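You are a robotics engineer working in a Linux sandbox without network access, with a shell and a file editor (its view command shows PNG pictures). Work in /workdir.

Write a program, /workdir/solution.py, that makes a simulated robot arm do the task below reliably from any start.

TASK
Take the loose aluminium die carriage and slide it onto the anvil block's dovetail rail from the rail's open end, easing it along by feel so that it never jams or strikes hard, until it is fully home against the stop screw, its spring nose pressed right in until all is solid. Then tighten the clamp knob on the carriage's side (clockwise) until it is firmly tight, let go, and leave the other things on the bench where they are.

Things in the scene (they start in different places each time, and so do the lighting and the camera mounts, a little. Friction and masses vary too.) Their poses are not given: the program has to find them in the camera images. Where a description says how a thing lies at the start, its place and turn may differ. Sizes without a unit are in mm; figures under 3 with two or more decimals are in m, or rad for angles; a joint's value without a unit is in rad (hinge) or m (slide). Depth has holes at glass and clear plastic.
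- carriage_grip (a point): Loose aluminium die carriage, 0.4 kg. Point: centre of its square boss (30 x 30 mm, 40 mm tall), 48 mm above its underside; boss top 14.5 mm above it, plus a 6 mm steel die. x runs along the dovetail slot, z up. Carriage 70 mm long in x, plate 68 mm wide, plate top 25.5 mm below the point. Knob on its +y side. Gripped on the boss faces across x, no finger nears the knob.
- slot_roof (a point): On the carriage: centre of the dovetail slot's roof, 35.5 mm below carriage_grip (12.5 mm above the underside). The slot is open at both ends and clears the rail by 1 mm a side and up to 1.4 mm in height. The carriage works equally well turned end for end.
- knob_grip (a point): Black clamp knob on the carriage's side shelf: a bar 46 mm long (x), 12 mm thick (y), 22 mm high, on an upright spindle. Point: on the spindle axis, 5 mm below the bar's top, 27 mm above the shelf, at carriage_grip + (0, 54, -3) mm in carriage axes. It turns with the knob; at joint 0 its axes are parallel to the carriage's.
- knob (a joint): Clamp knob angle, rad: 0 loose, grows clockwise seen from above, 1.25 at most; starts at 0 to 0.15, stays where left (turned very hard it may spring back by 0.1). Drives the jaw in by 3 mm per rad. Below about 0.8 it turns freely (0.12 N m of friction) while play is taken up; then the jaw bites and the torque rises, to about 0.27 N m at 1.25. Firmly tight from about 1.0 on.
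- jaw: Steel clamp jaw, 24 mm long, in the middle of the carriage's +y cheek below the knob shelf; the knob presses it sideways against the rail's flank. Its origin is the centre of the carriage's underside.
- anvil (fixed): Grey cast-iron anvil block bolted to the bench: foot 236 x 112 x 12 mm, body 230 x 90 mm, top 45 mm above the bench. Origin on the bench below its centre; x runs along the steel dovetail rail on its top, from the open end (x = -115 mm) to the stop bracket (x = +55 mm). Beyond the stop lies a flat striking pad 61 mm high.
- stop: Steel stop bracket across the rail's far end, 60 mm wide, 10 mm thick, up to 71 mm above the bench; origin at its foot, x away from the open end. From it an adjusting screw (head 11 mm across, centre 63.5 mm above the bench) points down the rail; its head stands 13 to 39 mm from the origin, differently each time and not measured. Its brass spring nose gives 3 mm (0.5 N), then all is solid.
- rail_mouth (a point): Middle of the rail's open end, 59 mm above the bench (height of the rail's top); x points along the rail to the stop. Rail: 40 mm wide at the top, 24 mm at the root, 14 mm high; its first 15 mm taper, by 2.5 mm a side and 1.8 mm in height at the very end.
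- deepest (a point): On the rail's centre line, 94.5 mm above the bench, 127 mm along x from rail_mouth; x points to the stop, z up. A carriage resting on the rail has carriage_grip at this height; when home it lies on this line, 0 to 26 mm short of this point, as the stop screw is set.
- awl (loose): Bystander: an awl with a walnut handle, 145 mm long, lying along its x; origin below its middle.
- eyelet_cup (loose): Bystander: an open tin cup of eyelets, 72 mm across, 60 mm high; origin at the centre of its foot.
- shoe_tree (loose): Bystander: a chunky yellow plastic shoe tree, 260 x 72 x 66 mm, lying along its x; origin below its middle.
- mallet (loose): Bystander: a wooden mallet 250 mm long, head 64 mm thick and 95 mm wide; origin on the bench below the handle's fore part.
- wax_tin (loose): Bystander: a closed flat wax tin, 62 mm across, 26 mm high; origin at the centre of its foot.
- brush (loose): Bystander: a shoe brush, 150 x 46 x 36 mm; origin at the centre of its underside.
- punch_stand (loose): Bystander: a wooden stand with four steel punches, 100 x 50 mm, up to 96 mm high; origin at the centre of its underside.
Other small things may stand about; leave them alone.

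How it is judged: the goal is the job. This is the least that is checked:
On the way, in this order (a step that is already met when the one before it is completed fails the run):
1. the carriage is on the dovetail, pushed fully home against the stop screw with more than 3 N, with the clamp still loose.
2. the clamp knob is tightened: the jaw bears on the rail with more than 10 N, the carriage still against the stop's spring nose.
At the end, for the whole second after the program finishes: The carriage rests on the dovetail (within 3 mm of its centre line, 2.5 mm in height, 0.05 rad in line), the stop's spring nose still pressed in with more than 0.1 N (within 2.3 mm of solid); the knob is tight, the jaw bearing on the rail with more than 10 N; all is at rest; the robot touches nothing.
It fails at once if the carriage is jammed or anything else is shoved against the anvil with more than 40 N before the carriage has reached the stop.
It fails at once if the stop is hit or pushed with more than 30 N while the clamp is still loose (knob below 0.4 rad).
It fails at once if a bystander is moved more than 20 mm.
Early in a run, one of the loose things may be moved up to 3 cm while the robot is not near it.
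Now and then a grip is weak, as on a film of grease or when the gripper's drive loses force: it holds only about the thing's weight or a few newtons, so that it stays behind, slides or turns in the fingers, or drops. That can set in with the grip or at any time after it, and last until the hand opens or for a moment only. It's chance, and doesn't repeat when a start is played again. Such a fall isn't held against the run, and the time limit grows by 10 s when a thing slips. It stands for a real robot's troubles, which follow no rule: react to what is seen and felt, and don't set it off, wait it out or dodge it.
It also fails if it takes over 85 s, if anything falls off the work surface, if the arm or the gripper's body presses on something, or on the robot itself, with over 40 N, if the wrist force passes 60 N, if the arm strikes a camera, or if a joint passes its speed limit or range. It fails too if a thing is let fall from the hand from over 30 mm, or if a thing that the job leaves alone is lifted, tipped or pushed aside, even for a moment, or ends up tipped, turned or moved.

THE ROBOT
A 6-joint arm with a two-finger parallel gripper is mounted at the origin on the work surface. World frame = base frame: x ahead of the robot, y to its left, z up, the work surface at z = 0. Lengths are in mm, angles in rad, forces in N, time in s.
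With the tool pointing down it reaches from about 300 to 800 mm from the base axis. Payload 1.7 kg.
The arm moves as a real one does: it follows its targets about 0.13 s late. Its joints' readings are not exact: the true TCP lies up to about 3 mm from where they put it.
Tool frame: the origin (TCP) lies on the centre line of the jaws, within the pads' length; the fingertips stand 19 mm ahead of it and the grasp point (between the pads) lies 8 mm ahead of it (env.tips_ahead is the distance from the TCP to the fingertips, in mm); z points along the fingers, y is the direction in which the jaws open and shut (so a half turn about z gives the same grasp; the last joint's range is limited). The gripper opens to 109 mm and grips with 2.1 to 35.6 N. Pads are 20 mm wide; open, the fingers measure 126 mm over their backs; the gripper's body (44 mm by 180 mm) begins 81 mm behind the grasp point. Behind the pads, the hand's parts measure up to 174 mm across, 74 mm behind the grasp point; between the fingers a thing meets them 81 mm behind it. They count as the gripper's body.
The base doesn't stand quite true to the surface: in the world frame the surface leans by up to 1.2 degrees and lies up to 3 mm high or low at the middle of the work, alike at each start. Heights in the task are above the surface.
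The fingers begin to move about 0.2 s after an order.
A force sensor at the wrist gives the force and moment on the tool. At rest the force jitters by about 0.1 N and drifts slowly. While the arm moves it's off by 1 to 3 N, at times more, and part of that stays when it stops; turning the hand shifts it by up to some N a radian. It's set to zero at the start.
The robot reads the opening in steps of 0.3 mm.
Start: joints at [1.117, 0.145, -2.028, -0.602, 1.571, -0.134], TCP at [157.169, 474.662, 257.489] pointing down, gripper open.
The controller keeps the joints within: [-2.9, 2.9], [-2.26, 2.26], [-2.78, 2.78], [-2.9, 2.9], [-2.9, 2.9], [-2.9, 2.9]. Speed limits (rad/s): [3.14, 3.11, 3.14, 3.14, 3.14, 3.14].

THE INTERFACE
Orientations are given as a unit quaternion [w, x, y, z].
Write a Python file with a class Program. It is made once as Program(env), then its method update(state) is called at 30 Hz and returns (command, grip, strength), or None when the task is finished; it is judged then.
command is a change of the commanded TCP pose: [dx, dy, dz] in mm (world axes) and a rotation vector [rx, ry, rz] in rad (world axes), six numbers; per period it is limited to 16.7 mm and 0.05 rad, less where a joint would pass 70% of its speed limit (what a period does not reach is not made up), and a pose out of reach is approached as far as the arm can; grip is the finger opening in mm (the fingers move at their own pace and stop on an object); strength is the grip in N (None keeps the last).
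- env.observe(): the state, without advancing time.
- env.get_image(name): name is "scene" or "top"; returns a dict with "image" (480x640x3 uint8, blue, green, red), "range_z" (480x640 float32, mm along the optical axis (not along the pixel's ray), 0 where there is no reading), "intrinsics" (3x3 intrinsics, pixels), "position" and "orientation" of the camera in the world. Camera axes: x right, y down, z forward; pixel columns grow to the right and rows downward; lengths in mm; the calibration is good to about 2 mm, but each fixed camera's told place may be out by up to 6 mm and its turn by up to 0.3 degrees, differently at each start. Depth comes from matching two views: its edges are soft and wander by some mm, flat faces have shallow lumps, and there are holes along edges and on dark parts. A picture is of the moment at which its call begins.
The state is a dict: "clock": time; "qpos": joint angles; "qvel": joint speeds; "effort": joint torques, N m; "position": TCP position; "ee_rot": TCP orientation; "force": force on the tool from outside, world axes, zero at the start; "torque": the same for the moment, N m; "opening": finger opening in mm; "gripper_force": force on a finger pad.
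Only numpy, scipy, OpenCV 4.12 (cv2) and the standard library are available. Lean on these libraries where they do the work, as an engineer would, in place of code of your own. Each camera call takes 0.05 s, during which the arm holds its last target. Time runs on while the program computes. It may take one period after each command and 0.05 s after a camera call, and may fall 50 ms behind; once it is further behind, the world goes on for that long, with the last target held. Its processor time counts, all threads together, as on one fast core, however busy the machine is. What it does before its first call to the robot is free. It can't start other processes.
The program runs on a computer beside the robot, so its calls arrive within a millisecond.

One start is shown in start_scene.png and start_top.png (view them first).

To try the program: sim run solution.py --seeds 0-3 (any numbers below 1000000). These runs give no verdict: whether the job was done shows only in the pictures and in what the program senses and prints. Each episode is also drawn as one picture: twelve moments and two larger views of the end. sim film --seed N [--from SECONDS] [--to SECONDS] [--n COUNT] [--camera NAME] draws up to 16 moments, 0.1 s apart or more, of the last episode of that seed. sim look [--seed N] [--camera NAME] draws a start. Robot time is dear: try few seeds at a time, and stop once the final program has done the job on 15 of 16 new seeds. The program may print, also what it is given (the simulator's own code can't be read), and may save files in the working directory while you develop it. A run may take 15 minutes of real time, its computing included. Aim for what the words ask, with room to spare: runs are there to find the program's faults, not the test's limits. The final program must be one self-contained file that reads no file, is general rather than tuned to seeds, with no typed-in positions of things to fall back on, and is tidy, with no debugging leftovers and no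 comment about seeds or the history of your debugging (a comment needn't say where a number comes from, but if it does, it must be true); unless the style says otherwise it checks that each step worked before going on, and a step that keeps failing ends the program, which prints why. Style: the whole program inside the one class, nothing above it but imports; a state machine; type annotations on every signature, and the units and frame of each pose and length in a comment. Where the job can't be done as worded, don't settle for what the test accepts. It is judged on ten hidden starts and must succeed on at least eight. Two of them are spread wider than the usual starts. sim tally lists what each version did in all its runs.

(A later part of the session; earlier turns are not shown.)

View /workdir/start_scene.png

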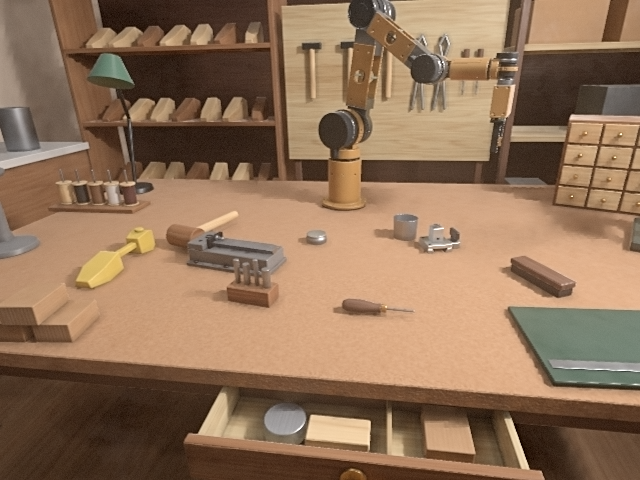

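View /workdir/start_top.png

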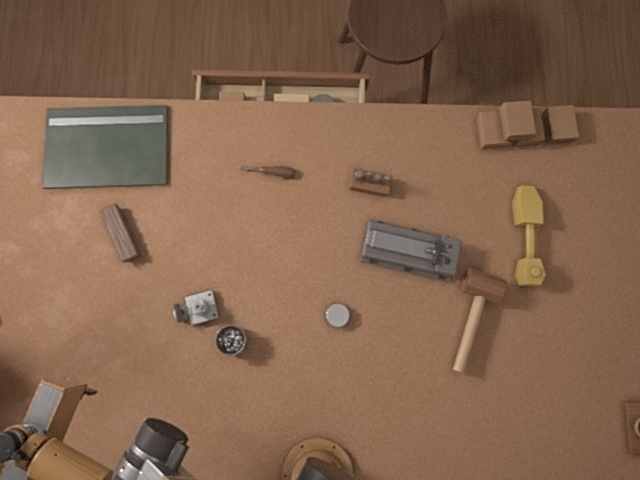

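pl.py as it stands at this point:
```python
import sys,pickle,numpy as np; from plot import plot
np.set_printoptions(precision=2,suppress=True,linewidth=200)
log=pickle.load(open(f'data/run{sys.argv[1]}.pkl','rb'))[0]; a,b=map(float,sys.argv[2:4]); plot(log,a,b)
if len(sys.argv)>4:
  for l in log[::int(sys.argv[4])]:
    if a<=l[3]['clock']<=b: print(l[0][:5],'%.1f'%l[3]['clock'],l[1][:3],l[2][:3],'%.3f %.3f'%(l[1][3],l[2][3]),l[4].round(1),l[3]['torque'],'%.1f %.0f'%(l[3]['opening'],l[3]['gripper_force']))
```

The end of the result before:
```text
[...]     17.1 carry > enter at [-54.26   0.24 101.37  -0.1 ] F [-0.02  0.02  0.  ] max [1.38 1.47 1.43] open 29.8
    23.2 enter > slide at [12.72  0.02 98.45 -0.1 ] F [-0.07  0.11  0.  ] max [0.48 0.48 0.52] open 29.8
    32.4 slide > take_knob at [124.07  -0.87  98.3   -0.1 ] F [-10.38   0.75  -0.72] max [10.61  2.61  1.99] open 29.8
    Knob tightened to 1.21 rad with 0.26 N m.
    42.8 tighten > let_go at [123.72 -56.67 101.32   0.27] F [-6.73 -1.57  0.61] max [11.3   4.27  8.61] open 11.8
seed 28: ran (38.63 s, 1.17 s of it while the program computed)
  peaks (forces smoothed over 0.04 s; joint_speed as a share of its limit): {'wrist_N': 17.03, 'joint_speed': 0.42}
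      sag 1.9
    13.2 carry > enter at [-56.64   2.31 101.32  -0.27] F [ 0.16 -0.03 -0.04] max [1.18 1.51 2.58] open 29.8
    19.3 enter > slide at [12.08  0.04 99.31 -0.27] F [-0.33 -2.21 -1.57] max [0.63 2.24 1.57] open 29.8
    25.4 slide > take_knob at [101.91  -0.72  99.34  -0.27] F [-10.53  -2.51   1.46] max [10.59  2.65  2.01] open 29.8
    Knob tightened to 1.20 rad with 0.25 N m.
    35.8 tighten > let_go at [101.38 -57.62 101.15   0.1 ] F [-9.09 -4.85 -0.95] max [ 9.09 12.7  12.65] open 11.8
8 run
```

```bash
cd /workdir; cat > inj.sh <<'X'
cat solution.py tail.py > inj_$1.py; cat >> inj_$1.py <<E

_B2=Program
class Program(_B2):
    weak=0
    def update(s,st):
        r=super().update(st)
        if r is None: return r
        if s.weak==0 and ($2): s.weak=1; print('  INJECT %.1f'%st['clock'])
        if s.weak==1 and r[1]>5: s.weak=2
        return (r[0],r[1],2.1) if s.weak==1 else r
E
sim run inj_$1.py --seeds $1 > inj$1.log; awk '/^seed [0-9]+:/{s=$2+0} /LOG/{print "mv "$2" data/run"s".pkl"}' inj$1.log | sh
grep -v -e LOG -e printed -e 'None >' -e 'survey >' -e ' die ' -e '  rail ' -e camerr -e ride inj$1.log
X
sh inj.sh 29 "s.state=='carry' and s.travel()>-110"
sh inj.sh 30 "s.state=='enter' and s.travel()>-22"
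sh inj.sh 31 "s.state=='tighten' and s.knob_zero-s.pose[3]>0.7"
```

```text
seed 29: ran (59.63 s, 1.29 s of it while the program computed)
  peaks (forces smoothed over 0.04 s; joint_speed as a share of its limit): {'wrist_N': 11.62, 'joint_speed': 0.41}
      find [ 634.17 -170.05    0.     -1.71]
      find [579.67 217.1    0.    -0.8 ]
    6.1 approach > pick at [-259.54 -107.87   50.96    0.72] F [ 0.01  0.01 -0.03] max [1.17 1.55 1.35] open 56.0
    8.3 pick > carry at [-260.03 -106.61   71.39    0.72] F [-0.01  0.   -0.06] max [2.84 2.66 4.78] open 29.8
      INJECT 9.5
    Trying again at 9.6 s: the carriage slipped in the fingers.
    9.6 carry > set_down at [-104.38  -60.73  126.78    0.14] F [-0.06  0.81  0.3 ] max [1.73 1.18 2.55] open 30.1
    17.2 set_down > withdraw at [-111.13  -92.58   49.7     0.04] F [-2.92  0.79  5.02] max [2.92 2.49 6.58] open 30.1
    20.5 withdraw > survey at [-460.88 -559.21  261.01    0.04] F [-0.29  0.62  0.91] max [2.92 1.75 7.68] open 56.0
      find [576.82  66.21   0.    -1.52]
    26.5 approach > pick at [-110.75  -90.4    50.98    0.05] F [ 0.01  0.13 -0.18] max [1.24 2.24 2.05] open 56.0
    28.7 pick > carry at [-110.96  -88.91   71.42    0.05] F [-0.04  0.04 -0.01] max [0.48 0.49 4.66] open 29.8
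      sag 1.4
    31.5 carry > enter at [-54.85   0.14 101.3   -0.13] F [ 0.07 -0.01 -0.09] max [1.23 0.8  1.25] open 29.8
    37.6 enter > slide at [12.64 -0.04 98.28 -0.13] F [-0.33 -1.14 -0.69] max [0.55 1.3  0.8 ] open 29.8
    46.4 slide > take_knob at [120.42  -1.48  97.82  -0.13] F [-10.79  -3.05   4.55] max [10.86  5.71  4.62] open 29.8
    51.2 take_knob > tighten at [120.02  52.59 103.03   1.36] F [ 0.12  0.29 -0.12] max [10.88  3.1   4.59] open 31.9
    Knob tightened to 1.20 rad with 0.25 N m.
    56.8 tighten > let_go at [121.27  54.   101.24   0.23] F [-9.8   2.82  1.09] max [10.03  6.68  1.86] open 11.8
    58.3 let_go > done at [121.31  54.21 181.37   0.22] F [ 1.49  0.44 -0.24] max [10.02  2.97  1.35] open 31.9
seed 29 drawn, picture: /workdir/pics/film_42_29.png
1 run
seed 30: ran (60.56 s, 1.23 s of it while the program computed)
  peaks (forces smoothed over 0.04 s; joint_speed as a share of its limit): {'wrist_N': 11.51, 'joint_speed': 0.42}
      find [505.04   3.85   0.    -1.52]
      find [519.59 202.39   0.     0.68]
    6.6 approach > pick at [-80.38  24.48  50.99  -0.85] F [-0.43  0.3  -0.16] max [0.95 2.17 1.49] open 56.0
    8.7 pick > carry at [-80.56  25.97  71.38  -0.85] F [ 0.04 -0.04  0.04] max [0.67 0.48 6.28] open 29.8
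      sag 0.1
    11.8 carry > enter at [-52.21  -0.13 101.25   0.06] F [-0.07  0.05  0.06] max [0.74 1.2  1.55] open 29.8
      INJECT 15.8
    16.4 enter > enter at [-16.81   0.33  99.36   0.06] F [-4.59  0.17  4.77] max [4.59 0.48 5.03] open 35.0
    Trying again at 18.2 s: the carriage does not go onto the rail.
    18.2 enter > set_down at [-51.42   0.06 100.57   0.06] F [0.   0.05 5.36] max [4.59 1.7  5.81] open 0.6
    18.5 set_down > withdraw at [-51.65  -0.07 100.42   0.06] F [0.08 0.05 5.35] max [0.15 0.3  5.37] open 0.6
    21.6 withdraw > survey at [-372.36 -324.37  261.72    0.06] F [-0.57 -0.33  5.29] max [0.95 1.09 6.46] open 56.0
      find [509.17 169.11   0.     1.73]
    27.4 approach > pick at [-50.28  12.77  50.98   0.12] F [-0.01 -0.04  0.27] max [1.3  1.6  6.56] open 56.0
    29.5 pick > carry at [-50.38  14.44  71.42   0.12] F [-0.04 -0.02 -0.06] max [1.22 0.57 6.75] open 29.8
      sag 0.6
    31.9 carry > enter at [-52.37  -0.   101.26   0.06] F [ 0.05 -0.03  0.06] max [0.63 1.41 1.34] open 29.8
    38.0 enter > slide at [12.45 -0.41 98.06  0.06] F [-0.55 -2.11 -1.79] max [1.07 3.69 2.95] open 29.8
    47.2 slide > take_knob at [125.12  -1.31  97.3    0.06] F [-11.15  -2.19   5.92] max [11.15  3.69  6.01] open 29.8
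    52.1 take_knob > tighten at [124.79 -55.19 103.     1.55] F [-0.34 -0.08  0.07] max [11.15  2.19  6.  ] open 31.9
    Knob tightened to 1.21 rad with 0.23 N m.
    57.7 tighten > let_go at [125.01 -57.27 101.24   0.42] F [-5.83 -1.26  0.63] max [11.08  4.43  7.43] open 12.1
    59.3 let_go > done at [123.72 -57.07 183.33   0.42] F [-0.07  0.43 -0.28] max [5.96 1.35 1.31] open 31.9
seed 30 drawn, picture: /workdir/pics/film_43_30.png
1 run
seed 31: ran (42.61 s, 1.24 s of it while the program computed)
  peaks (forces smoothed over 0.04 s; joint_speed as a share of its limit): {'wrist_N': 24.99, 'joint_speed': 0.41}
      find [ 556.48 -168.3     0.     -1.57]
      find [469.94 325.02   0.     0.18]
    6.4 approach > pick at [-373.6   -97.27   50.89    1.7 ] F [-0.17  0.14 -0.22] max [1.04 0.89 1.05] open 56.0
    8.5 pick > carry at [-374.31  -96.06   71.22    1.7 ] F [-0.05 -0.15  0.01] max [1.75 5.92 5.85] open 29.8
      sag -1.5
    12.6 carry > enter at [-56.52   1.74 101.3   -0.02] F [ 0.01 -0.04  0.05] max [1.74 1.85 3.28] open 29.8
    19.1 enter > slide at [12.11  1.1  97.69 -0.02] F [ 0.39 -0.07 -0.13] max [1.86 4.6  4.08] open 29.8
    25.2 slide > take_knob at [103.96   1.38  97.94  -0.02] F [-10.84  -3.82   9.87] max [10.93  4.   10.1 ] open 29.8
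    30.0 take_knob > tighten at [103.56  55.51 103.03   1.48] F [ 0.14  0.15 -0.04] max [10.9   3.92  9.87] open 31.9
      INJECT 34.3
    Trying again at 35.1 s: the knob slipped in the fingers.
    Knob tightened to 1.21 rad with 0.27 N m.
    39.8 tighten > let_go at [103.82  54.59 101.12   0.35] F [-2.63  9.15 -5.12] max [13.35 17.26 13.29] open 11.8
    41.3 let_go > done at [106.79  52.04 182.74   0.33] F [ 0.02  0.07 -0.31] max [ 3.   11.59  7.48] open 31.9
seed 31 drawn, picture: /workdir/pics/film_44_31.png
1 run
```

View /workdir/pics/film_43_30.png

```bash
cd /workdir; python3 pl.py 30 15.6 18.2 3; echo; python3 pl.py 29 9.4 17.3 8; echo; python3 pl.py 31 34.1 40 6; cat solution.py | sed -n 1,345p
```

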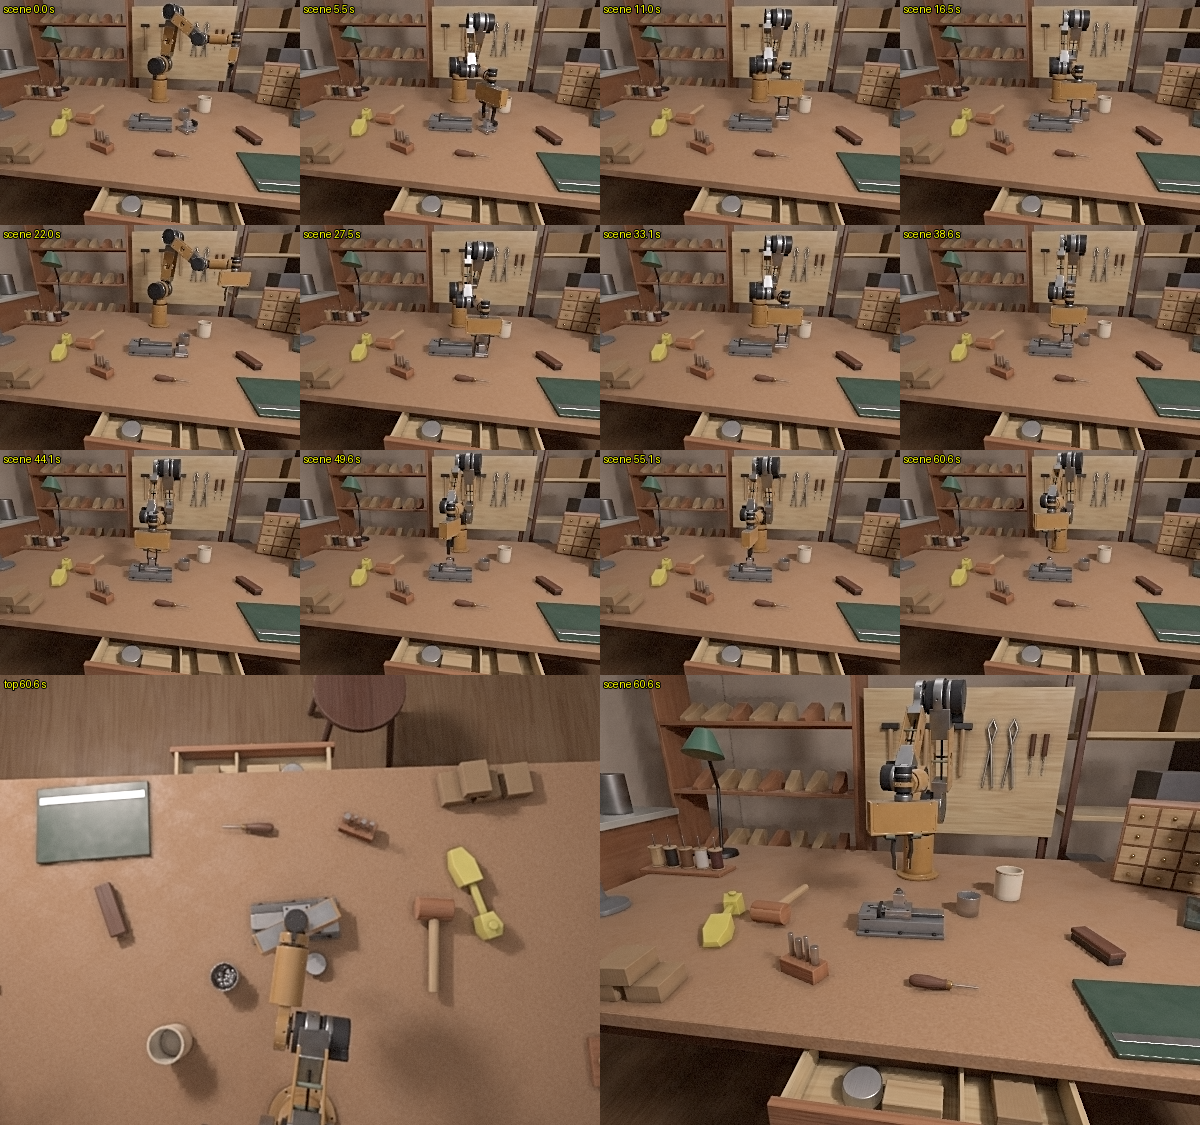

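```text
enter 15.6 [-21.59  -0.3   97.55] [-23.44  -0.1   98.36] 0.058 0.058 [-0.1 -0.  -0. ] [-0.    0.01 -0.  ] 29.8 36
enter 15.7 [-20.59  -0.3   97.55] [-22.43  -0.1   98.36] 0.058 0.058 [-0.3 -0.   0.1] [-0.01  0.   -0.01] 29.8 36
enter 15.8 [-19.59  -0.3   97.55] [-21.52  -0.01  98.46] 0.058 0.058 [ 0.7 -0.3  1.5] [-0.18 -0.03 -0.04] 30.1 3
enter 15.9 [-18.6   -0.3   97.61] [-20.73   0.42  98.97] 0.058 0.058 [-0.7 -0.1  2.5] [-0.15  0.05 -0.01] 30.4 2
enter 16.0 [-17.68  -0.3   97.68] [-19.75   0.32  98.93] 0.058 0.058 [-1.3 -0.2  3.4] [-0.13  0.08 -0.04] 30.4 2
enter 16.1 [-17.   -0.3  97.8] [-19.18   0.46  99.18] 0.058 0.058 [-4.3 -0.2  4.9] [-0.12  0.74 -0.02] 30.4 2
enter 16.2 [-16.41  -0.3   97.94] [-18.52   0.45  99.3 ] 0.058 0.059 [-4.2  0.1  4.9] [-0.11  0.75 -0.03] 31.6 2
enter 16.3 [-15.81  -0.3   98.08] [-17.77   0.36  99.3 ] 0.058 0.059 [-4.4  0.2  4.8] [-0.07  0.76 -0.02] 33.3 2
enter 16.4 [-15.23  -0.3   98.22] [-17.04   0.34  99.34] 0.058 0.058 [-4.4  0.1  4.9] [-0.06  0.75 -0.02] 34.7 2
enter 16.5 [-17.43  -0.3   98.35] [-16.41   0.33  99.44] 0.058 0.058 [-4.   0.1  4.9] [-0.06  0.73 -0.02] 35.6 2
enter 16.6 [-19.63  -0.3   98.48] [-16.29   0.36  99.52] 0.058 0.058 [-4.5  0.1  4.8] [-0.07  0.74 -0.02] 35.9 2
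enter 16.7 [-21.83  -0.3   98.61] [-16.9    0.23  99.53] 0.058 0.056 [-4.1  0.5  4.6] [-0.02  0.73 -0.02] 34.7 2
enter 16.8 [-24.03  -0.29  98.75] [-19.22  -0.29  99.53] 0.058 0.056 [-1.7  1.7  4.4] [ 0.17  0.26 -0.01] 30.4 2
enter 16.9 [-26.23  -0.29  98.84] [-21.22  -1.37  98.79] 0.058 0.056 [-0.   0.2  2.7] [-0.1  -0.13 -0.  ] 31.3 2
enter 17.0 [-28.43  -0.29  98.87] [-23.89  -1.11  99.16] 0.058 0.057 [-0.  -0.1  1.7] [-0.1  -0.06 -0.  ] 31.0 2
enter 17.1 [-30.63  -0.29  98.9 ] [-26.59  -0.53  99.83] 0.058 0.057 [0.6 0.1 1.6] [-0.08 -0.08 -0.01] 31.0 2
enter 17.2 [-32.83  -0.29  98.92] [-29.28  -0.16 100.37] 0.058 0.058 [ 0.2 -0.3  1.9] [-0.1  -0.08 -0.01] 31.3 2
enter 17.3 [-35.03  -0.29  98.96] [-31.74   0.07 100.81] 0.058 0.058 [ 0.1 -0.1  2. ] [-0.14 -0.07 -0.01] 31.9 2
enter 17.4 [-37.23  -0.29  98.99] [-34.1    0.25 101.21] 0.058 0.058 [-0.2 -0.1  1.9] [-0.14 -0.07 -0.02] 32.7 2
enter 17.5 [-39.43  -0.29  99.02] [-36.39   0.31 101.08] 0.058 0.058 [-0.2  0.3  2. ] [-0.06 -0.06 -0.01] 32.7 2
enter 17.6 [-41.63  -0.29  99.07] [-38.6    0.21 100.6 ] 0.058 0.058 [0.1 0.2 2.3] [-0.07 -0.07 -0.  ] 32.7 2
enter 17.7 [-43.83  -0.29  99.12] [-40.71  -0.06 100.11] 0.058 0.058 [ 1.1 -0.2  2.4] [-0.17 -0.21  0.02] 30.7 2
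enter 17.8 [-46.03  -0.29  99.19] [-43.2    0.08 100.21] 0.058 0.058 [ 0.6 -0.1  5.6] [-0.08 -0.1  -0.  ] 25.0 0
enter 17.9 [-48.23  -0.29  99.35] [-45.52   0.86 101.04] 0.058 0.058 [-0.1  0.4  5.8] [-0.07  0.01 -0.  ] 3.4 0
enter 18.0 [-50.43  -0.29  99.51] [-47.65   0.43 100.77] 0.058 0.058 [0.2 0.2 5.7] [-0.08 -0.01 -0.01] 0.6 0
enter 18.1 [-51.16  -0.29  99.56] [-49.82   0.18 100.61] 0.058 0.058 [-0.2  0.2  5.4] [-0.08 -0.   -0.  ] 0.6 0

carry 9.5 [-95.67 -51.22 129.56] [-121.53  -75.89  115.15] 0.092 0.215 [ 1.7 -0.7  0.4] [-0.08 -0.01 -0.02] 29.8 36
set_d 9.7 [-85.59 -40.53 129.72] [-85.41 -41.73 134.14] 0.041 0.049 [1.6 0.7 0.6] [ 0.06  0.05 -0.01] 29.8 2
set_d 10.0 [-85.59 -40.53 138.  ] [-84.98 -41.08 130.9 ] 0.041 0.039 [0.6 0.3 0.3] [ 0.08  0.05 -0.02] 29.8 2
set_d 10.3 [-85.79 -40.94 151.72] [-85.1  -40.62 145.47] 0.041 0.039 [0.5 0.6 0.1] [ 0.06  0.06 -0.02] 29.8 2
set_d 10.5 [-97.03 -64.37 151.72] [-89.22 -47.4  152.65] 0.041 0.039 [ 1.1  0.4 -0.9] [ 0.1   0.03 -0.01] 29.8 2
set_d 10.8 [-109.66  -90.7   151.72] [-103.8   -77.62  151.99] 0.041 0.041 [ 0.6 -0.3 -0.2] [ 0.02  0.08 -0.02] 29.8 2
set_d 11.1 [-110.43  -92.3   138.33] [-111.04  -91.33  152.66] 0.041 0.041 [0.6 0.1 0.6] [ 0.01  0.08 -0.02] 29.8 2
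set_d 11.3 [-110.43  -92.3   104.72] [-111.01  -91.38  126.97] 0.041 0.041 [1.3 0.3 0.3] [ 0.03  0.05 -0.01] 29.8 2
set_d 11.6 [-110.43  -92.3    95.  ] [-110.85  -92.45   97.95] 0.041 0.041 [ 1.4 -2.4  4.6] [-0.4  -0.02 -0.02] 29.8 2
set_d 11.9 [-110.43  -92.3    95.  ] [-110.99  -91.37   97.35] 0.041 0.041 [ 0.9 -0.7  3.2] [-0.07  0.03 -0.02] 29.8 2
set_d 12.1 [-110.96  -91.62   97.02] [-110.96  -91.65   96.87] 0.041 0.041 [ 0.1 -1.2  2.6] [-0.25 -0.04 -0.  ] 29.8 2
set_d 12.4 [-110.96  -91.62   96.96] [-111.11  -92.56   96.02] 0.041 0.040 [ 0.8 -1.7  3.7] [-0.33 -0.17 -0.01] 30.1 2
set_d 12.7 [-110.95  -91.63   96.23] [-111.27  -92.5    95.92] 0.041 0.041 [ 0.4 -0.2 -0.2] [-0.01 -0.09 -0.01] 30.1 2
set_d 12.9 [-110.94  -91.65   94.76] [-111.33  -92.23   96.13] 0.041 0.041 [ 0.  -0.1 -0.7] [-0.05  0.   -0.01] 30.1 2
set_d 13.2 [-110.91  -91.68   92.65] [-111.38  -91.71   96.11] 0.041 0.041 [-0.  -0.3 -0.7] [-0.08  0.02 -0.01] 30.1 2
set_d 13.5 [-110.88  -91.72   89.98] [-111.36  -91.08   93.37] 0.041 0.041 [ 0.7 -1.8  4. ] [-0.41 -0.1  -0.01] 29.8 2
set_d 13.7 [-110.85  -91.77   86.86] [-111.36  -91.1    89.8 ] 0.041 0.041 [ 0.3 -0.6  0.5] [-0.1  -0.01 -0.  ] 29.8 2
set_d 14.0 [-110.81  -91.81   83.38] [-111.41  -90.78   86.67] 0.041 0.041 [ 0.  -0.  -0.7] [-0.03  0.    0.  ] 29.8 2
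set_d 14.3 [-110.77  -91.87   79.64] [-111.33  -91.34   82.84] 0.041 0.041 [-0.   0.2 -1.5] [ 0.01  0.02 -0.01] 29.8 2
set_d 14.5 [-110.72  -91.92   75.74] [-111.28  -91.71   78.83] 0.041 0.041 [ 0.1  0.  -1.4] [0.02 0.02 0.01] 29.8 2
set_d 14.8 [-110.68  -91.98   71.77] [-111.25  -91.85   74.86] 0.041 0.041 [-0.   0.  -1.3] [0.02 0.02 0.  ] 29.8 2
set_d 15.1 [-110.64  -92.04   67.83] [-111.24  -91.93   70.88] 0.041 0.041 [ 0.1 -0.  -1.3] [ 0.02  0.01 -0.  ] 29.8 2
set_d 15.3 [-110.59  -92.09   64.02] [-111.29  -92.     67.  ] 0.041 0.041 [ 0.2  0.1 -1.4] [0.02 0.01 0.01] 29.8 2
set_d 15.6 [-110.55  -92.14   60.43] [-111.33  -91.64   63.88] 0.041 0.041 [ 0.7 -1.5  3.3] [-0.28 -0.02 -0.  ] 30.1 2
set_d 15.9 [-110.52  -92.19   57.17] [-111.34  -91.58   60.63] 0.041 0.041 [0.1 1.3 4.6] [0.2  0.03 0.02] 30.1 2
set_d 16.1 [-110.48  -92.23   54.32] [-111.26  -92.07   56.86] 0.041 0.041 [0.7 1.  4.6] [ 0.18 -0.05  0.02] 30.1 2
set_d 16.4 [-110.46  -92.26   51.98] [-111.21  -92.3    54.02] 0.041 0.041 [-0.2  0.7  4.8] [0.14 0.05 0.02] 30.1 2
set_d 16.7 [-110.44  -92.28   50.26] [-111.16  -92.43   51.86] 0.041 0.041 [-1.7  0.6  4.9] [0.09 0.35 0.02] 30.1 2
set_d 16.9 [-110.43  -92.3    49.24] [-111.14  -92.53   50.37] 0.041 0.041 [-2.3  0.7  5.2] [0.07 0.51 0.02] 30.1 2
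withd 17.2 [-110.43  -92.3    49.  ] [-111.12  -92.57   49.7 ] 0.041 0.041 [-2.3 -1.5  7.7] [-0.42  0.56  0.06] 29.8 36

tight 34.2 [106.75  55.59  99.49] [105.05  53.84 101.7 ] 0.821 0.888 [-6.5  3.9 -8. ] [0.98 1.18 0.18] 11.8 35
tight 34.4 [106.66  55.69  99.29] [105.44  53.9  101.65] 0.781 0.809 [-2.7 -2.7 -1.4] [-0.53  0.59  0.03] 13.2 2
tight 34.6 [106.66  55.69  99.29] [105.39  54.09 101.23] 0.781 0.785 [-13.1 -17.2  12.9] [-3.42  2.57  0.17] 12.1 35
tight 34.8 [106.66  55.69  99.29] [106.36  55.   102.04] 0.781 0.783 [ 0.5  0.  -0. ] [-0.   -0.01  0.  ] 21.8 0
tight 35.0 [106.66  55.69  99.29] [106.59  55.58 101.06] 0.881 0.790 [ 0.2  0.3 -0.2] [ 0.  0. -0.] 31.9 0
tight 35.2 [104.16  55.41 101.34] [106.53  55.43 100.43] 0.881 0.869 [-0.1  0.2 -0.2] [-0.  0. -0.] 31.9 0
tight 35.4 [103.96  55.38 101.5 ] [106.26  55.51 100.47] 0.881 0.877 [-0.1  0.  -0.1] [-0.  0. -0.] 31.9 0
tight 35.6 [103.96  55.38 101.5 ] [104.98  56.4  102.4 ] 0.881 0.880 [ 0.3  0.1 -0. ] [ 0.    0.   -0.01] 31.9 0
tight 35.8 [103.31  54.37 100.5 ] [104.06  56.06 102.66] 0.881 0.881 [0.1 0.3 0.2] [ 0.01 -0.    0.  ] 31.9 0
tight 36.0 [103.31  54.37 100.5 ] [102.87  54.06 100.75] 0.881 0.882 [-0.3 -0.2 -0.4] [-0.    0.   -0.01] 22.4 0
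tight 36.2 [103.31  54.48 100.41] [102.89  54.51 101.16] 0.881 0.882 [ 0.3  2.3 -2.9] [ 0.45 -0.1  -0.06] 12.6 6
tight 36.4 [103.31  54.58 100.29] [102.89  54.5  101.16] 0.881 0.882 [ 0.3  2.4 -2.8] [ 0.44 -0.1  -0.07] 12.6 6
tight 36.6 [103.31  54.6  100.11] [102.91  54.53 101.19] 0.881 0.882 [ 0.3  1.2 -3.5] [ 0.21 -0.07 -0.08] 12.6 6
tight 36.8 [103.31  54.6   99.93] [102.96  54.56 101.23] 0.881 0.882 [ 0.2 -0.8 -3.6] [-0.21 -0.06 -0.09] 12.1 35
tight 37.0 [103.31  54.6   99.73] [102.96  54.58 101.25] 0.881 0.882 [-0.  -1.1 -3.9] [-0.27 -0.03 -0.09] 12.1 35
tight 37.2 [103.45  54.52  99.54] [103.02  54.62 101.29] 0.881 0.882 [ 0.3 -3.2 -4.5] [-0.67 -0.08 -0.12] 12.1 35
tight 37.4 [104.25  54.52  99.54] [103.02  54.68 101.04] 0.881 0.882 [-0.2 -3.  -1.5] [-0.71  0.02 -0.11] 12.1 35
tight 37.6 [105.05  54.52  99.54] [103.06  54.74 100.94] 0.881 0.882 [-0.4 -4.4  4. ] [-1.05  0.07 -0.12] 12.1 35
tight 37.8 [105.85  54.52  99.54] [103.07  54.76 100.86] 0.881 0.883 [-0.2 -4.   6.6] [-0.98  0.02 -0.12] 12.1 35
tight 38.0 [106.65  54.52  99.54] [103.1   54.8  100.81] 0.881 0.884 [-0.4 -5.3  7.1] [-1.26  0.05 -0.12] 12.1 35
tight 38.2 [107.31  54.46  99.61] [103.35  54.85 100.73] 0.868 0.885 [-4.1 -6.1  8.3] [-1.46  0.76 -0.12] 12.1 35
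tight 38.4 [107.31  54.06 100.01] [103.56  54.8  100.71] 0.788 0.854 [-4.7 -8.5  9.4] [-1.95  0.91  0.13] 11.8 35
tight 38.6 [107.31  53.66 100.41] [103.58  54.81 100.73] 0.708 0.779 [-4.2 -7.9  9.1] [-1.79  0.81  0.16] 11.8 35
tight 38.8 [107.31  53.26 100.81] [103.61  54.84 100.78] 0.628 0.699 [-3.3 -7.3 10.7] [-1.73  0.72  0.18] 11.8 35
tight 39.0 [107.31  52.86 101.21] [103.66  54.86 100.82] 0.548 0.619 [-4.7 -7.2 11.9] [-1.63  1.01  0.2 ] 11.8 35
tight 39.2 [107.31  52.46 101.61] [103.68  54.87 100.89] 0.468 0.539 [-4.3 -6.6 10.4] [-1.45  0.88  0.21] 11.8 35
tight 39.4 [107.31  52.24 101.96] [103.75  54.73 101.  ] 0.388 0.459 [-3.  -0.8  3.8] [-0.25  0.68  0.24] 11.8 36
tight 39.6 [107.34  52.25 102.02] [103.78  54.71 101.03] 0.335 0.380 [-2.6  1.9  1.7] [0.27 0.52 0.27] 11.8 36
let_g 39.8 [107.34  52.25 102.02] [103.84  54.54 101.21] 0.335 0.345 [-2.8 11.6 -7.5] [2.28 0.6  0.27] 11.8 36
from types import SimpleNamespace
from typing import Any, Callable, Generator, Optional, Sequence

import cv2
import numpy as np
from scipy import ndimage
from scipy.optimize import least_squares
from scipy.spatial.transform import Rotation


class Program:
    """Slides the die carriage home on the anvil's rail and clamps it.

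    A state machine. Each state is a generator that yields once per control
    period and returns the name of the next state:

        survey > approach > pick > carry > enter > slide
               > take_knob > tighten > let_go > done

    A carriage that catches at the rail's end leads to touch_rail and another
    try; a lost or crooked one leads back to survey by way of set_down and
    withdraw. A step that keeps failing ends the program.

    Units are mm, rad, N, N m and s. The bench frame is the world frame tilted
    about MIDDLE so that z is the height above the bench. A pose is
    (x, y, z, yaw) in the bench frame; the tool always points straight down in
    it. The rail frame lies on the bench below the rail's mouth, x to the stop.
    A "seen" pose still contains the camera's mounting error.
    """

    PERIOD = 1 / 30                          # s
    MIDDLE = np.array([550.0, 0.0, 0.0])     # mm, world: middle of the reach
    MAP_CORNER = np.array([150.0, -600.0])   # mm, bench: cell (0, 0) of the height map
    MAP_SHAPE = (250, 420)                   # cells along bench x and y
    CELL = 3.0                               # mm

    # Shapes as boxes (x0, x1, y0, y1, z0, z1): mm, from the centre of the thing's underside.
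    ANVIL = np.array([[-118, 118, -56, 56, 0, 12],       # foot
                      [-115, 115, -45, 45, 0, 45],       # body
                      [-115, 55, -20, 20, 45, 59],       # rail
                      [50, 60, -30, 30, 45, 71],         # stop bracket
                      [62, 115, -45, 45, 45, 61.0]])     # striking pad
    CARRIAGE = np.array([[-35, 35, -34, 34, 0, 22.5],    # plate
                         [-15, 15, -15, 15, 22.5, 62.5],  # boss
                         [-7, 7, -7, 7, 62.5, 68.5],     # die
                         [-16, 16, 34, 70, 0, 18],       # shelf
                         [-23, 23, 48, 60, 28, 50]])     # knob

    RAIL_MOUTH = -115.0        # mm, anvil x
    RAIL_TOP = 59.0            # mm, bench z
    HOME = (101.0, 127.0)      # mm, rail x: range of the carriage's centre when home
    HALF_LENGTH = 35.0         # mm, carriage x
    SLOT_DEPTH = 12.5          # mm, carriage z
    KNOB_OFFSET = 54.0         # mm, carriage y
    RUN_UP = -51.0             # mm, rail x: the carriage's centre before it is fed on
    SWEEP = 78.0               # mm, the carriage's radius about its boss
    BERTH = 36.0               # mm, added to SWEEP for camera error and things moved unseen
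    GRIP_HEIGHT = 50.0         # mm, TCP above the carriage's underside, on the boss
    KNOB_HEIGHT = 55.0         # mm, TCP above the carriage's underside, on the knob
    HOVER_HEIGHT = 112.0       # mm, TCP above the carriage's underside, clear of the die
    HAND_TOP = 160.0           # mm, top of the gripper's body above the TCP
    HAND_HALF = (20.0, 84.7)   # mm, tool x and y: half size of that top's grey part
    BOSS_WIDTH = 30.0          # mm, between the fingers
    KNOB_WIDTH = 12.0          # mm, between the fingers
    BOSS_OPENING = 56.0        # mm, between the fingers
    KNOB_OPENING = 32.0        # mm, between the fingers
    FIRM, GENTLE = 35.6, 6.0   # N, grip
    WRIST_RANGE = 2.65         # rad, the part of the last joint's range that is used
    KNOB_START = 0.08          # rad, knob angle at which it is gripped
    KNOB_TIGHT = 1.21          # rad, knob angle to which it is turned
    TRIES = 4                  # failures of one kind that end the program

    def __init__(self, env: Any) -> None:
        cv2.setNumThreads(1)
        self.env = env
        self.states = {state.__name__: state for state in (
            self.survey, self.approach, self.pick, self.carry, self.touch_rail,
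            self.enter, self.slide, self.take_knob, self.tighten, self.let_go,
            self.set_down, self.withdraw)}
        self.state = "survey"
        self.running = self.survey()
        self.failures: dict[str, int] = {}

        self.sensed: dict[str, Any] = {}
        self.tilt = Rotation.identity()  # bench axes to world axes
        self.sent = None                 # commanded TCP: (mm, Rotation), world
        self.target = None               # pose: where the TCP is wanted
        self.pose = np.zeros(4)          # pose: where the TCP is
        self.lookout = None              # pose from which the arm hides nothing
        self.wrench = np.zeros(6)        # N and N m on the tool, bench axes
        self.wrench_zero = np.zeros(6)   # the same, as read out of contact
        self.opening = self.BOSS_OPENING
        self.strength = self.FIRM

        self.anvil = None                # seen pose, top camera
        self.carriage = np.zeros(4)      # seen pose, top camera
        self.carriage_side_view = np.zeros(4)  # seen pose, scene camera
        self.beneath = np.zeros(self.MAP_SHAPE)  # mm, bench z: highest thing within SWEEP
        self.nearby = np.zeros(self.MAP_SHAPE)   # mm, bench z: the same within SWEEP + BERTH
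        self.grasp = np.zeros(4)         # pose of the TCP where the carriage is picked
        self.rail = np.zeros(4)          # pose of the rail frame
        self.rail_yaw = 0.0              # rad, bench: the tool's yaw on the rail
        self.knob_side = 1.0             # sign of the knob's rail y
        self.ride_height = 0.0           # mm, bench z of the TCP with the carriage on the rail
        self.across = 0.0                # mm, rail y at which the TCP is fed in
        self.sidestep = 0.0              # mm, rail y: the way off the last catch
        self.catches = 0                 # at the rail's end, with the present grip
        self.home = np.zeros(4)          # pose of the TCP with the carriage home
        self.knob = np.zeros(4)          # pose of the TCP on the loose knob
        self.knob_zero = 0.0             # rad, bench: the tool's yaw at knob angle 0

    def update(self, state: dict[str, Any]) -> Optional[tuple[np.ndarray, float, float]]:
        """Runs the present state for one period."""
        self.sense(state)
        while True:
            try:
                next(self.running)
                return self.command(), self.opening, self.strength
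            except StopIteration as end:
                self.state = end.value
                if self.state in ("done", "failed"):
                    return None
                self.running = self.states[self.state]()

    def retry(self, reason: str, state: str) -> str:
        """Counts a failure and names the state to go on with."""
        self.failures[reason] = self.failures.get(reason, 0) + 1
        if self.failures[reason] >= self.TRIES:
            print(f"Giving up: {reason} ({self.TRIES} times).")
            return "failed"
        print(f"Trying again at {self.sensed['clock']:.1f} s: {reason}.")
        return state

    # ------------------------------------------------------------------ states

    def survey(self) -> Generator[None, None, str]:
        """Finds the bench, the anvil, the carriage and whatever stands in the way."""
        scene, top = self.shoot("scene", 3), self.shoot("top", 5)
        if self.lookout is None:
            self.tilt = Rotation.align_vectors([scene.normal + top.normal], [[0, 0, 1]])[0]
            self.sense(self.sensed)
            self.lookout, self.target = self.pose.copy(), self.pose.copy()
        yield
        points = self.cloud(top)
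        heights = self.height_map(points)
        if self.anvil is None:
            anvil = self.find(points, heights, self.ANVIL)
            if anvil is None:
                return self.retry("the anvil is not to be seen", "withdraw")
            self.anvil = self.sharpen_anvil(top, anvil)
        carriage = self.find(points, heights, self.CARRIAGE)
        if carriage is None:
            return self.retry("no upright carriage is to be seen", "withdraw")
        self.carriage = self.sharpen_carriage(top, carriage)
        self.carriage_side_view = self.fit(self.cloud(scene), self.CARRIAGE, carriage)
        self.rail = self.offset(self.anvil, self.RAIL_MOUTH)

        others = points[self.distance(points, self.CARRIAGE, carriage) > 12]
        others[self.distance(others, self.ANVIL, self.anvil) > 12, 2] *= 1.45  # depth misses thin rims and tips
        self.beneath = self.widen(cv2.medianBlur(self.height_map(others), 3), self.SWEEP)
        self.nearby = self.widen(self.beneath, self.BERTH)
        return "approach"

    def approach(self) -> Generator[None, None, str]:
        """Lowers the open fingers around the boss, if the carriage still lies where it was seen."""
        hover = np.array([*self.carriage[:2], self.HOVER_HEIGHT, self.plan_turns()])
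        self.opening, self.strength = self.BOSS_OPENING, self.FIRM
        yield from self.follow(self.swoop(self.target, hover), 450)
        yield from self.tare()
        again = self.fit(self.cloud(self.shoot("scene", 3)), self.CARRIAGE, self.carriage_side_view)
        change = again - self.carriage_side_view
        if np.linalg.norm(change[:2]) > 2.5 or abs(change[3]) > 0.1:
            return self.retry("the carriage has been moved", "withdraw")
        error = self.camera_error()
        if error is None:
            return self.retry("the hand is not to be seen", "withdraw")
        hover -= error
        self.rail -= error
        yield from self.move(hover, 100)
        self.grasp = self.at_height(hover, self.GRIP_HEIGHT)
        if not (yield from self.move(self.grasp, 45, self.bumped)):
            return self.retry("the fingers landed on something", "withdraw")
        return "pick"

    def pick(self) -> Generator[None, None, str]:
        """Grips the boss and lifts the carriage just off the bench."""
        yield from self.tare()
        if not (yield from self.grip(self.BOSS_WIDTH)):
            on_boss = abs(self.sensed["opening"] - self.BOSS_WIDTH) < 2
            yield from self.release(self.BOSS_OPENING)
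            return self.retry("the fingers have no firm hold of the boss", "pick" if on_boss else "withdraw")
        self.grasp = self.pose.copy()
        yield from self.move(self.target + [0, 0, 20, 0], 60)
        unladen = self.wrench_zero[2]
        yield from self.tare()
        if unladen - self.wrench_zero[2] < 2.2:
            return self.retry("the carriage stayed on the bench", "withdraw")
        if self.slipped():
            return self.retry("the carriage slipped in the fingers", "set_down")
        self.ride_height = self.RAIL_TOP - self.SLOT_DEPTH + self.grasp[2]
        self.across, self.catches = 0.0, 0
        return "carry"

    def carry(self) -> Generator[None, None, str]:
        """Brings the carriage in line with the rail, just short of its open end."""
        start = self.on_rail(self.RUN_UP - 2, 0, self.ride_height + 3)
        route = self.route(start)
        yield from self.move(route[0], 150)
        arrived = yield from self.follow(route, 260, lambda: self.slipped() or np.linalg.norm(self.load()[:3]) > 12)
        if not arrived or not (yield from self.move(start, 45, lambda: self.slipped() or self.load()[2] > 7)):
            return self.retry("the carriage slipped in the fingers", "set_down")
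        yield from self.tare()
        if self.sag() > 4.5:
            return self.retry("the carriage slipped in the fingers", "set_down")
        error = self.camera_error()
        if error is not None:
            self.rail = self.offset(self.anvil, self.RAIL_MOUTH) - error
        return "enter"

    def enter(self) -> Generator[None, None, str]:
        """Feeds the slot over the rail's tapered end; backs off if it catches."""
        start = self.on_rail(self.RUN_UP, self.across, self.ride_height + 0.9)
        yield from self.move(start, 45, self.bumped)
        yield from self.tare()
        if self.slipped() or self.pose[2] > start[2] + 5:
            return self.retry("the carriage slipped in the fingers", "set_down")
        self.trim(start)
        if (yield from self.ease(-self.HALF_LENGTH + 10, 10, 6.0)):
            yield from self.ease(-self.HALF_LENGTH + 22, 10, 10.0, pace=10)
            if (yield from self.ease(15, 22, 12.0, pace=10)):
                return "slide"
        self.sidestep = 2.5 * np.sign(self.load()[5])  # the cheek that catches twists the hand
        self.catches += 1
        yield from self.back_off(self.RUN_UP)
        if self.slipped() or self.catches >= 3:
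            return self.retry("the carriage does not go onto the rail", "set_down")
        if self.catches == 1:
            return "touch_rail"
        self.across += self.sidestep
        return "enter"

    def touch_rail(self) -> Generator[None, None, str]:
        """Finds how the carriage hangs by touching the rail's top with its underside."""
        expected = self.ride_height + self.SLOT_DEPTH  # mm, bench z of the TCP
        above = self.on_rail(20, 0, expected + 35)
        yield from self.move(self.at_height(self.target, above[2]), 150)
        yield from self.move(above, 150)
        yield from self.move(self.at_height(above, expected + 8), 25, self.bumped)
        touched = yield from self.creep(np.array([0, 0, -1.0]), 17, 7, 2.5)
        yield from self.wait(0.1)
        surprise = self.pose[2] - expected             # mm
        yield from self.move(self.target + [0, 0, 10, 0], 60)
        if not touched or abs(surprise) > 3.5 or self.slipped():
            return self.retry("the carriage slipped in the fingers", "set_down")
        self.ride_height += surprise
        if surprise < 1.8:  # it was not caught for being too low
            self.across += self.sidestep
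        yield from self.move(self.on_rail(self.RUN_UP, self.across, self.target[2]), 150)
        return "enter"

    def slide(self) -> Generator[None, None, str]:
        """Eases the carriage along the rail and presses it against the stop."""
        if (yield from self.ease(self.HOME[0] - 11, 26, 12.0, pace=15)):
            yield from self.ease(self.HOME[1] + 12, 7, 10.0, pace=7)
        yield from self.wait(0.25)
        reached = self.travel()
        yield from self.wait(0.4)
        if self.slipped():
            yield from self.release(self.BOSS_OPENING)
            yield from self.grip_by_feel(self.BOSS_WIDTH)
            return self.retry("the grip on the boss gave way", "slide")
        if not self.HOME[0] - 8 < reached < self.HOME[1] + 8:
            yield from self.back_off(max(reached - 6, 10))
            yield from self.relax(0.8)
            return self.retry("the carriage stopped away from the stop screw", "slide")
        if self.load()[0] > -8 or self.travel() - reached > 0.5:
            return self.retry("the stop does not feel solid", "slide")
        self.home = self.pose.copy()
        return "take_knob"

    def take_knob(self) -> Generator[None, None, str]:
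        """Lets go of the boss and brings the open fingers around the knob."""
        if not (yield from self.release(self.BOSS_OPENING)):
            return self.retry("the fingers do not open", "take_knob")
        x, y, _ = self.local(self.home[:3], self.rail)
        underside = self.RAIL_TOP - self.SLOT_DEPTH  # mm, bench z
        knob = self.on_rail(x, y + self.knob_side * self.KNOB_OFFSET, underside + self.KNOB_HEIGHT)
        self.knob_zero = min((self.rail_yaw - np.pi / 2, self.rail_yaw + np.pi / 2),
                             key=lambda yaw: abs(self.wrist_angle(knob, yaw - self.KNOB_TIGHT / 2)))
        self.knob = np.r_[knob[:3], self.knob_zero - self.KNOB_START]
        above = self.at_height(self.knob, underside + self.HOVER_HEIGHT - 10)
        yield from self.move(self.at_height(self.target, above[2]), 150)
        self.opening = self.KNOB_OPENING
        yield from self.move(above, 150)
        yield from self.tare()
        if not (yield from self.move(self.knob, 42, self.bumped)):
            yield from self.move(above, 100)
            return self.retry("the fingers do not get around the knob", "take_knob")
        return "tighten"

    def tighten(self) -> Generator[None, None, str]:
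        """Turns the knob clockwise, meanwhile holding the carriage against the stop by it."""
        press = 4.0  # N, toward the stop
        yield from self.release(self.KNOB_OPENING)
        yield from self.move(np.r_[self.knob[:3], self.target[3]], 30)
        yield from self.tare()
        self.trim(self.knob)
        if not (yield from self.grip_by_feel(self.KNOB_WIDTH)):
            return self.retry("the fingers have no firm hold of the knob", "tighten")
        pressed = yield from self.creep(self.along_rail(1)[:3], 8, 4, press)
        if not pressed or self.travel() < self.local(self.home[:3], self.rail)[0] - 2.5:
            return self.retry("the carriage is not against the stop", "tighten")
        torque = 0.0  # N m, smoothed
        for _ in self.wait(9):
            angle = self.knob_zero - self.target[3]
            if angle >= self.KNOB_TIGHT or torque > 0.4 or not self.holds(self.KNOB_WIDTH):
                break
            if -self.load()[0] > 1.5:
                self.target[3] -= 0.4 * self.PERIOD
            self.give_way((1.5, 1, 1), press)
            yield
            torque += 0.3 * (self.load()[5] - torque)
        torque = ((yield from self.mean_wrench()) - self.wrench_zero)[5]
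        angle = self.knob_zero - self.pose[3]
        if not self.holds(self.KNOB_WIDTH):
            yield from self.release(self.KNOB_OPENING)
            yield from self.move(self.target + [0, 0, 0, min(0.1, angle)], 30)  # the knob lags the hand
            return self.retry("the knob slipped in the fingers", "tighten")
        if angle < 1.05 or torque < 0.15:
            return self.retry("the knob does not feel tight", "tighten")
        print(f"Knob tightened to {angle:.2f} rad with {torque:.2f} N m.")
        return "let_go"

    def let_go(self) -> Generator[None, None, str]:
        """Opens the fingers and lifts them clear."""
        if not (yield from self.release(self.KNOB_OPENING)):
            return self.retry("the fingers do not open", "let_go")
        yield from self.move(self.target + [0, 0, 80, 0], 150)
        yield from self.wait(0.3)
        return "done"

    def set_down(self) -> Generator[None, None, str]:
        """Stands the carriage, if it is still in the hand, on the nearest free part of the bench."""
        yield from self.wait(0.3)
        if self.empty():
```

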